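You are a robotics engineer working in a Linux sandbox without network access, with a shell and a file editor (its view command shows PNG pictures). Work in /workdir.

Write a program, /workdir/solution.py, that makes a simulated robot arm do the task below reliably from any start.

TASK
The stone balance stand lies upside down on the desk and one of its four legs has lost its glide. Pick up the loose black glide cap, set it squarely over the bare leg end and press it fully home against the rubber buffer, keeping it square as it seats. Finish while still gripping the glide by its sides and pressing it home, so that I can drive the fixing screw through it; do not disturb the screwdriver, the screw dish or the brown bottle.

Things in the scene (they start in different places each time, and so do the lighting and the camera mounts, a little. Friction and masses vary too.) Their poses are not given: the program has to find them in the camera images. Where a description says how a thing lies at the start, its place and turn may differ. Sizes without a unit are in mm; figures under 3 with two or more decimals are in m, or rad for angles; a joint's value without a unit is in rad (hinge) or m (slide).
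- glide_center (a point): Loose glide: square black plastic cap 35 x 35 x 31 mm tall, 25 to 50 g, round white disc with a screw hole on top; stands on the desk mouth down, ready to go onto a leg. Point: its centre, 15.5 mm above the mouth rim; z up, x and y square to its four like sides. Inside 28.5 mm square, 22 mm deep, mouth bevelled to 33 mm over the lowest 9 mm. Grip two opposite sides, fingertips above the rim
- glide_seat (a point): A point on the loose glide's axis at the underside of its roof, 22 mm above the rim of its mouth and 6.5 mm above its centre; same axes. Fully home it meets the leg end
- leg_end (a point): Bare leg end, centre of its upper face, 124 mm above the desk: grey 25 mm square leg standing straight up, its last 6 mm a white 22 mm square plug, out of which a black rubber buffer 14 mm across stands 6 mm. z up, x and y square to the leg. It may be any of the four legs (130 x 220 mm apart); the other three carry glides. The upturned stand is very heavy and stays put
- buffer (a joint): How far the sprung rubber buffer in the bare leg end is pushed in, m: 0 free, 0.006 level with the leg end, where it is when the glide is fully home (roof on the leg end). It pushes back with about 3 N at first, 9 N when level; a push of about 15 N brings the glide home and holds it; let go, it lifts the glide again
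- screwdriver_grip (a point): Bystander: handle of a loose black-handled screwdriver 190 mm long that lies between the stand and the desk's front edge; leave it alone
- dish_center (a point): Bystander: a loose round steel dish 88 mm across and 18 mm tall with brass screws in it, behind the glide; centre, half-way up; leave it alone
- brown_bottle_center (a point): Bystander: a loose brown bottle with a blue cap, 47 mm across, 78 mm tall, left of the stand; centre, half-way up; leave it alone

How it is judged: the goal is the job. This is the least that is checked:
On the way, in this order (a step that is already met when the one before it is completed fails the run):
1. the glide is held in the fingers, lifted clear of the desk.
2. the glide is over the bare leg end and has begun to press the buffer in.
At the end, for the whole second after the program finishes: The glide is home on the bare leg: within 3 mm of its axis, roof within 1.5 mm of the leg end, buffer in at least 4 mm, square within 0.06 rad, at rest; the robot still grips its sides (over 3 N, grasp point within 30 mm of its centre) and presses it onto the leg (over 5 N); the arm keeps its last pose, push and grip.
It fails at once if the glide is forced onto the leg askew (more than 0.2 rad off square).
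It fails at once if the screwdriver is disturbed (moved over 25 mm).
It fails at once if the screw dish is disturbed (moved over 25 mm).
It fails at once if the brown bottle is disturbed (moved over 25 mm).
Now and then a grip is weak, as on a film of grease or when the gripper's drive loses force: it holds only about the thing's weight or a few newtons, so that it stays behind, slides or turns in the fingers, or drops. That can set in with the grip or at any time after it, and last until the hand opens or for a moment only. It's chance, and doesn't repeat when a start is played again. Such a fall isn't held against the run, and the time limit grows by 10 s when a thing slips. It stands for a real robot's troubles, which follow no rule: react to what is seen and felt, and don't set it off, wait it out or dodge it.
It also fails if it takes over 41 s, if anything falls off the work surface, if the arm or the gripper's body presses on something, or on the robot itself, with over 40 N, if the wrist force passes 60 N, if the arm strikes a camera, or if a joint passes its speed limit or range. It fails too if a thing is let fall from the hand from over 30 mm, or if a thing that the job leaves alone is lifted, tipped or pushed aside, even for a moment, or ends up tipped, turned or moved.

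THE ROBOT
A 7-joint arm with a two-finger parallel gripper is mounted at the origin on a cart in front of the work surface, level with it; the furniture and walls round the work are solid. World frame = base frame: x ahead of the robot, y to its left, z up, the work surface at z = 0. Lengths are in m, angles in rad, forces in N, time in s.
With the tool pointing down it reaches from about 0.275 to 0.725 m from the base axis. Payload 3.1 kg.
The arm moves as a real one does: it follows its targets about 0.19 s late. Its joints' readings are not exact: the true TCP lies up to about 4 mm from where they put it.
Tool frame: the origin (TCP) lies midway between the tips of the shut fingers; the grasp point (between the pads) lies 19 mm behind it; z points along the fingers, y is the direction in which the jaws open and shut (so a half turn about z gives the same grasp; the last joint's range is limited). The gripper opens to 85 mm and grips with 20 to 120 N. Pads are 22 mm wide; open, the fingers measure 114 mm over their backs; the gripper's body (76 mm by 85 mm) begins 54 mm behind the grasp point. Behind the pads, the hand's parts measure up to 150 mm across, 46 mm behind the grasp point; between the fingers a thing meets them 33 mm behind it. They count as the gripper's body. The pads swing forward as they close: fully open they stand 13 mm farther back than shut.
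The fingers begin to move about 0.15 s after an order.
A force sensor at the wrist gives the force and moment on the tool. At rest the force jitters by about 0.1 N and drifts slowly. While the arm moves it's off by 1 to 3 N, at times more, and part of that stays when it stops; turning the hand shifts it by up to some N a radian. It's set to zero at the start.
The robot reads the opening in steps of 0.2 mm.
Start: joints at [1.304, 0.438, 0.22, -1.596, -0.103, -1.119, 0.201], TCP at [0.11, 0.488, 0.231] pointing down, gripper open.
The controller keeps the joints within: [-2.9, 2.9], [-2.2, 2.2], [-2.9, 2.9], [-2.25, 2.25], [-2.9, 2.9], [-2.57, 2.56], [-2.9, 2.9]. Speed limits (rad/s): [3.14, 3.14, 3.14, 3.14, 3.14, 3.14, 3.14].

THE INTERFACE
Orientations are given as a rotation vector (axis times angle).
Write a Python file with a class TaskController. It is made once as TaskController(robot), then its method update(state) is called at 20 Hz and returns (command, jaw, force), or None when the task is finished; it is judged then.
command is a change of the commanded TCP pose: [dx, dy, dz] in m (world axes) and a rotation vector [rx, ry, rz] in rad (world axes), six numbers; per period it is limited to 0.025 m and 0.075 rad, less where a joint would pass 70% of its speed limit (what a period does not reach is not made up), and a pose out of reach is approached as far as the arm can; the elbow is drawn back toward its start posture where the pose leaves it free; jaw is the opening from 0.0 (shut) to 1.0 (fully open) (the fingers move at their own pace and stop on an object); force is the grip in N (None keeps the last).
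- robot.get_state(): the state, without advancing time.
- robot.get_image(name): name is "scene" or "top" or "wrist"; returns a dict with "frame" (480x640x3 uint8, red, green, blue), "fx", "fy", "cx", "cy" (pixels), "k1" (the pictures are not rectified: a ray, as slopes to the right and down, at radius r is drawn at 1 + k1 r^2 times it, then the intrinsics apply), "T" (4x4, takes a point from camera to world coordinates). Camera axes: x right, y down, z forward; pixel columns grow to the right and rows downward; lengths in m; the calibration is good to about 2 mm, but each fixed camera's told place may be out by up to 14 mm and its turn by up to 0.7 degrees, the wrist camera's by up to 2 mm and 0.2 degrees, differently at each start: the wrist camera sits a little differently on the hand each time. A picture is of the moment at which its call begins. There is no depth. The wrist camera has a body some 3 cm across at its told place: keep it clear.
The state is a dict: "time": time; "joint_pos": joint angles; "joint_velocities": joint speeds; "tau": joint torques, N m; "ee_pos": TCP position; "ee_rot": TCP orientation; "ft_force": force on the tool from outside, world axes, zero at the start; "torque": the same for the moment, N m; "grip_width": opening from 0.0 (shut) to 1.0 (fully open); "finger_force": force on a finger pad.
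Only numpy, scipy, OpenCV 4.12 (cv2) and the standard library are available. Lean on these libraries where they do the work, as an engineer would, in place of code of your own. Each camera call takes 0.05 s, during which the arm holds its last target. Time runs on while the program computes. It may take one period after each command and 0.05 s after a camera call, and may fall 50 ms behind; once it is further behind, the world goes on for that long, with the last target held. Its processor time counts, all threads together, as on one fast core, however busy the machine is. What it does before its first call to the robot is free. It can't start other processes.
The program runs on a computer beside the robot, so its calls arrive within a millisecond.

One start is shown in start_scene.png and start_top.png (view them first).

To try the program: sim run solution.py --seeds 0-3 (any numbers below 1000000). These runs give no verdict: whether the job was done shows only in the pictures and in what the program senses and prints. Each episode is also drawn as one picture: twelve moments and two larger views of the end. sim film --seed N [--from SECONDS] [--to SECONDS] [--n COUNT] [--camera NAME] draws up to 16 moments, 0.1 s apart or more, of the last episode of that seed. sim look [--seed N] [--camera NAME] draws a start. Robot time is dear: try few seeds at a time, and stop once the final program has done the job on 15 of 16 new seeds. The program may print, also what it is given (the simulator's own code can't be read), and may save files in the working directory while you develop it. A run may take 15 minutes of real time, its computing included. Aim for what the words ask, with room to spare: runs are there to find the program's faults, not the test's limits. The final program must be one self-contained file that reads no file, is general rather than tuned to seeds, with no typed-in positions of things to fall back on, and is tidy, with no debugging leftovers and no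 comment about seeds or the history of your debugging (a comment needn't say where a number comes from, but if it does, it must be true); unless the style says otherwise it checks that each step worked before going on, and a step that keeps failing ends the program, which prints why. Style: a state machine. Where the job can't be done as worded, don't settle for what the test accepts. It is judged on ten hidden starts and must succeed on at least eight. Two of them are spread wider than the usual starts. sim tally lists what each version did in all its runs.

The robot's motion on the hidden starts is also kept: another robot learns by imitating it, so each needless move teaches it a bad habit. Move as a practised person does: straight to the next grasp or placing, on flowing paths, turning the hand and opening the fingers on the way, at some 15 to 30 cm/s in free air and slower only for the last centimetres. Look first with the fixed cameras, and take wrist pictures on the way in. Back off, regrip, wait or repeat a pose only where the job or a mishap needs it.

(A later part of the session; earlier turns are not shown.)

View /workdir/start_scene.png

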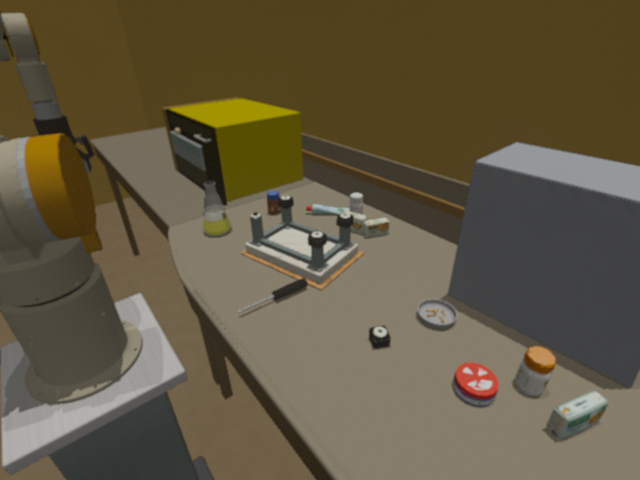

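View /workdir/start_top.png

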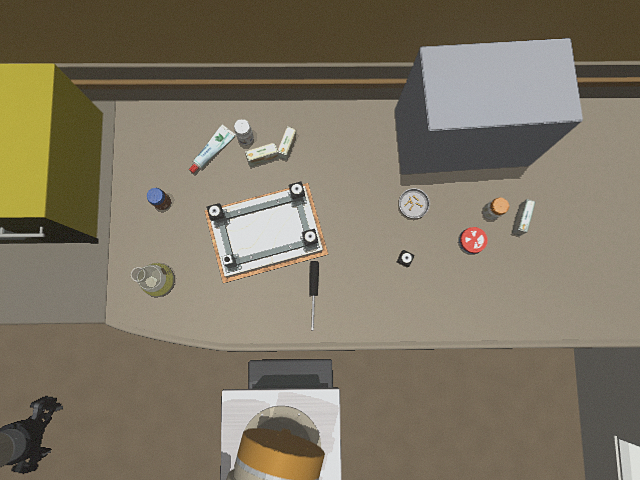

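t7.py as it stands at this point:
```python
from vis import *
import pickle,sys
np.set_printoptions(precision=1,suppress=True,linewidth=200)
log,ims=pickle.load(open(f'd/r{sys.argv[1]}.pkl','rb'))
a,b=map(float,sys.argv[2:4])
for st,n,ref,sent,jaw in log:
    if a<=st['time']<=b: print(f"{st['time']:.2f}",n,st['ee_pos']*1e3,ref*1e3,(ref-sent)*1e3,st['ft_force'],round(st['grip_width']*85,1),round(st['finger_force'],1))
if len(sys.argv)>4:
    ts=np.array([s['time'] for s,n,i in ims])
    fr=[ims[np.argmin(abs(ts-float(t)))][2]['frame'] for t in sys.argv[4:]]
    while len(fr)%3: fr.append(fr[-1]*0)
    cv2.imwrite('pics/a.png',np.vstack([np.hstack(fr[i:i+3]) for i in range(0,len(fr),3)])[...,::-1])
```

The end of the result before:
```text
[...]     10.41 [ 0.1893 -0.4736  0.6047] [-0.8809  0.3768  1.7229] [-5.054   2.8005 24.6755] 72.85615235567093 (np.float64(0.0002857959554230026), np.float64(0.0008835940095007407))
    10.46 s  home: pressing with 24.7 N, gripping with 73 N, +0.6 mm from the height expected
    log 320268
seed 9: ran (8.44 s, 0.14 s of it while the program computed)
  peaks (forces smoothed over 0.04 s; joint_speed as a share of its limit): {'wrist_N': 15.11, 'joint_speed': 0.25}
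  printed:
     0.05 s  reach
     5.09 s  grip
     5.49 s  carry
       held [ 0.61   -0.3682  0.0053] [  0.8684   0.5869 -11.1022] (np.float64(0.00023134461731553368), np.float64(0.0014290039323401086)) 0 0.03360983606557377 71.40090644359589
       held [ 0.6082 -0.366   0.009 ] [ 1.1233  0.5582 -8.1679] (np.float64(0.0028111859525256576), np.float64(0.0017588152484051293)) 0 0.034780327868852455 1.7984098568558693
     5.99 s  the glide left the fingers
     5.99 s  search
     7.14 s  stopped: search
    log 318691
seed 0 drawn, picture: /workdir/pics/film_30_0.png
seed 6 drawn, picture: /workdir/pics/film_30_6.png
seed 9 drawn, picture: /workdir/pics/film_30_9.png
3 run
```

```bash
cd /workdir; python3 t7.py 345380 4.2 5.8 4.3 6.5 6.9 7.1 7.3 7.5;  python3 t7.py 318691 5.2 6.4
```

View /workdir/pics/a.png

```text
4.24 reach [ 565.7 -312.3   88.2] [ 573.6 -324.1   57.5] [0.5 2.  4.4] [ 1.  -3.3  0.1] 55.0 0.0
4.29 reach [ 566.7 -315.    81.5] [ 573.9 -324.5   49. ] [-0.2  2.4  4.3] [-0.7 -1.7 -0.3] 55.0 0.0
4.34 reach [ 568.6 -317.5   75.5] [ 574.3 -324.7   32.7] [-0.5  2.7  4.2] [-0.  -2.6 -0.1] 55.0 0.0
4.44 reach [ 571.1 -321.1   61.2] [ 574.4 -324.7   26.4] [-0.7  3.   4.2] [ 0.6 -2.4 -0.4] 55.0 0.0
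4.49 reach [ 571.6 -321.9   54.6] [ 574.4 -324.7   21.3] [-0.9  3.2  4.1] [-0.3 -0.7 -0.6] 55.0 0.0
4.54 reach [ 573.2 -323.2   48. ] [ 574.7 -324.8   14.1] [-0.8  3.3  4. ] [ 1.4 -1.1  0.2] 55.0 0.0
4.64 reach [ 574.8 -324.1   32.8] [ 574.8 -324.8   11.9] [-0.5  3.3  4. ] [ 1.2 -1.6 -1.2] 55.0 0.0
4.69 reach [ 575.8 -324.7   27.7] [ 574.8 -324.8   10.4] [-0.1  3.2  4. ] [-0.8 -2.8 -0.2] 55.0 0.0
4.74 reach [ 577.1 -325.8   23.8] [ 574.8 -324.8    9.3] [0.5 2.8 4.1] [ 0.8 -2.8  0.7] 55.0 0.0
4.79 reach [ 577.3 -326.4   19.7] [ 574.8 -324.8    8.7] [1.  2.4 4.3] [ 0.2 -2.5 -0.4] 55.0 0.0
4.84 reach [ 576.7 -326.4   16. ] [ 574.8 -324.8    8.3] [1.1 2.2 4.4] [ 0.  -2.1 -0.4] 55.0 0.0
4.89 grip [ 576.1 -326.3   13.2] [ 574.9 -324.8    8.1] [1.1 2.  4.5] [ 0.3 -2.1 -0.1] 55.0 0.0
4.94 grip [ 575.6 -326.3   11.4] [ 574.9 -324.8    8. ] [1.1 1.9 4.5] [ 0.6 -1.8  0.3] 55.0 0.0
4.99 grip [ 575.3 -326.4   10.1] [ 574.9 -324.8    7.9] [1.1 1.6 4.5] [ 0.8 -2.2  0.3] 55.0 0.0
5.04 grip [ 574.9 -326.3    8.7] [ 574.9 -324.8    7.9] [1.  1.4 4.4] [-0.1 -2.5 -0.1] 55.0 0.0
5.09 grip [ 574.3 -325.9    7. ] [ 574.9 -324.8    7.9] [0.8 1.4 3.9] [-0.2 -1.8 -0.6] 55.0 0.0
5.14 grip [ 573.7 -325.4    5.5] [ 574.9 -324.8    7.8] [0.5 1.4 3.3] [-0.9 -2.3 -1.3] 49.2 0.0
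5.19 grip [ 573.2 -324.9    4.3] [ 574.9 -324.8    7.8] [0.2 1.5 2.5] [-0.2 -2.7 -0.6] 41.8 0.0
5.24 carry [ 572.9 -324.5    3.8] [ 574.9 -324.8    7.8] [0.2 1.5 2.5] [ 0.2 -0.7  9. ] 34.4 14.2
5.34 carry [ 574.3 -325.     6.2] [ 574.2 -324.7    9.2] [0.2 1.5 2.3] [ 0.3 -1.9 -0.3] 33.6 70.9
5.39 carry [ 574.8 -325.2    7.3] [ 573.7 -324.6   12.8] [0.2 1.4 2.4] [-0.3 -1.5 -0.5] 33.6 70.8
5.44 carry [ 575.2 -325.4    8.2] [ 572.9 -323.9   27.2] [0.4 1.2 2.6] [-0.  -1.9  0.2] 33.6 71.1
5.54 carry [ 574.8 -325.1   10.2] [ 572.3 -322.7   37.5] [0.4 1.2 2.6] [-0.1 -1.8 -0.3] 34.6 13.4
5.59 carry [ 575.  -325.1   12.2] [ 571.1 -319.9   48.5] [0.7 1.2 2.7] [-0.7 -1.6 -0.8] 34.8 6.8
5.64 carry [ 574.9 -324.6   16.1] [ 567.1 -310.1   70.5] [0.9 1.2 2.7] [-0.3 -2.1 -2.2] 34.8 6.1
5.74 carry [ 573.6 -323.5   33.4] [ 564.7 -304.2   81.5] [1.  1.1 2.8] [ 0.3 -2.7  1.3] 34.8 6.0
5.79 carry [ 573.9 -322.8   42.7] [ 561.8 -297.2   92.5] [1.  1.1 2.8] [ 2.2 -4.   1.1] 34.8 6.0
5.24 grip [ 610.6 -368.7    7.6] [ 610.4 -368.2    7.2] [1.8 0.6 5. ] [ 0.1 -0.4 -0. ] 55.0 0.0
5.29 grip [ 610.3 -368.4    6.9] [ 610.4 -368.2    7.2] [1.7 0.6 4.8] [ 0.3 -0.7 -0.2] 55.0 0.0
5.34 grip [ 610.  -368.3    6.3] [ 610.4 -368.2    7.2] [1.6 0.6 4.6] [ 0.2 -0.8 -0.4] 49.2 0.0
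5.39 grip [ 609.8 -368.1    5.8] [ 610.4 -368.2    7.2] [1.5 0.7 4.3] [ 0.3 -0.4 -0. ] 41.8 0.0
5.44 carry [ 609.5 -367.9    5.3] [ 610.4 -368.2    7.2] [1.5 0.7 4.3] [-0.1  2.  14.1] 34.4 14.1
5.54 carry [ 609.9 -368.2    5.6] [ 610.1 -368.1    8.5] [1.5 0.7 4.3] [ 0.1  1.  10.5] 33.6 71.6
5.59 carry [ 609.9 -368.2    5.5] [ 609.8 -368.    12.1] [1.5 0.7 4.3] [-0.9  1.5 16.9] 33.6 71.9
5.64 carry [ 610.  -368.2    5.3] [ 609.6 -368.    26.5] [1.5 0.7 4.3] [ 1.2 -0.6  6.7] 33.6 71.4
5.74 carry [ 608.2 -367.     3.9] [ 609.4 -366.9   36.8] [0.9 1.  3.9] [-0.  -0.8 -0.6] 34.6 13.1
5.79 carry [ 608.3 -366.5    4.9] [ 608.8 -364.1   47.8] [0.5 1.4 3.7] [ 0.1 -0.4 -2.2] 34.8 2.8
5.84 carry [ 608.2 -366.     9. ] [ 606.6 -354.1   69.8] [0.3 1.8 3.5] [ 0.2  0.3 -3.2] 34.8 1.8
5.94 carry [ 608.9 -367.9   29.1] [ 605.4 -348.    80.8] [0.4 1.5 3.5] [-0.8 -0.7  0.5] 34.8 0.3
5.99 search [ 610.1 -368.2   39.8] [ 605.4 -348.    80.8] [0.8 1.2 3.6] [ 2.4 -0.6  0.7] 29.1 0.0
6.04 search [ 609.2 -365.4   49.4] [ 604.1 -342.2   90.5] [0.9 1.  3.7] [ 2.  -0.6 -1.6] 21.2 0.0
6.14 search [ 608.3 -359.2   71.4] [ 603.3 -338.1   97.9] [1.3 0.2 3.8] [ 1.4 -0.4  1.6] 5.2 0.0
6.24 search [ 606.2 -352.8   81.8] [ 602.8 -335.7  103. ] [ 1.3 -0.4  4. ] [-0.6 -0.2  0.2] 0.0 0.0
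6.34 search [ 604.1 -345.1   88.9] [ 602.6 -335.   105.9] [ 1.1 -0.5  4. ] [-0.9  0.2 -0.6] 0.0 0.0
```

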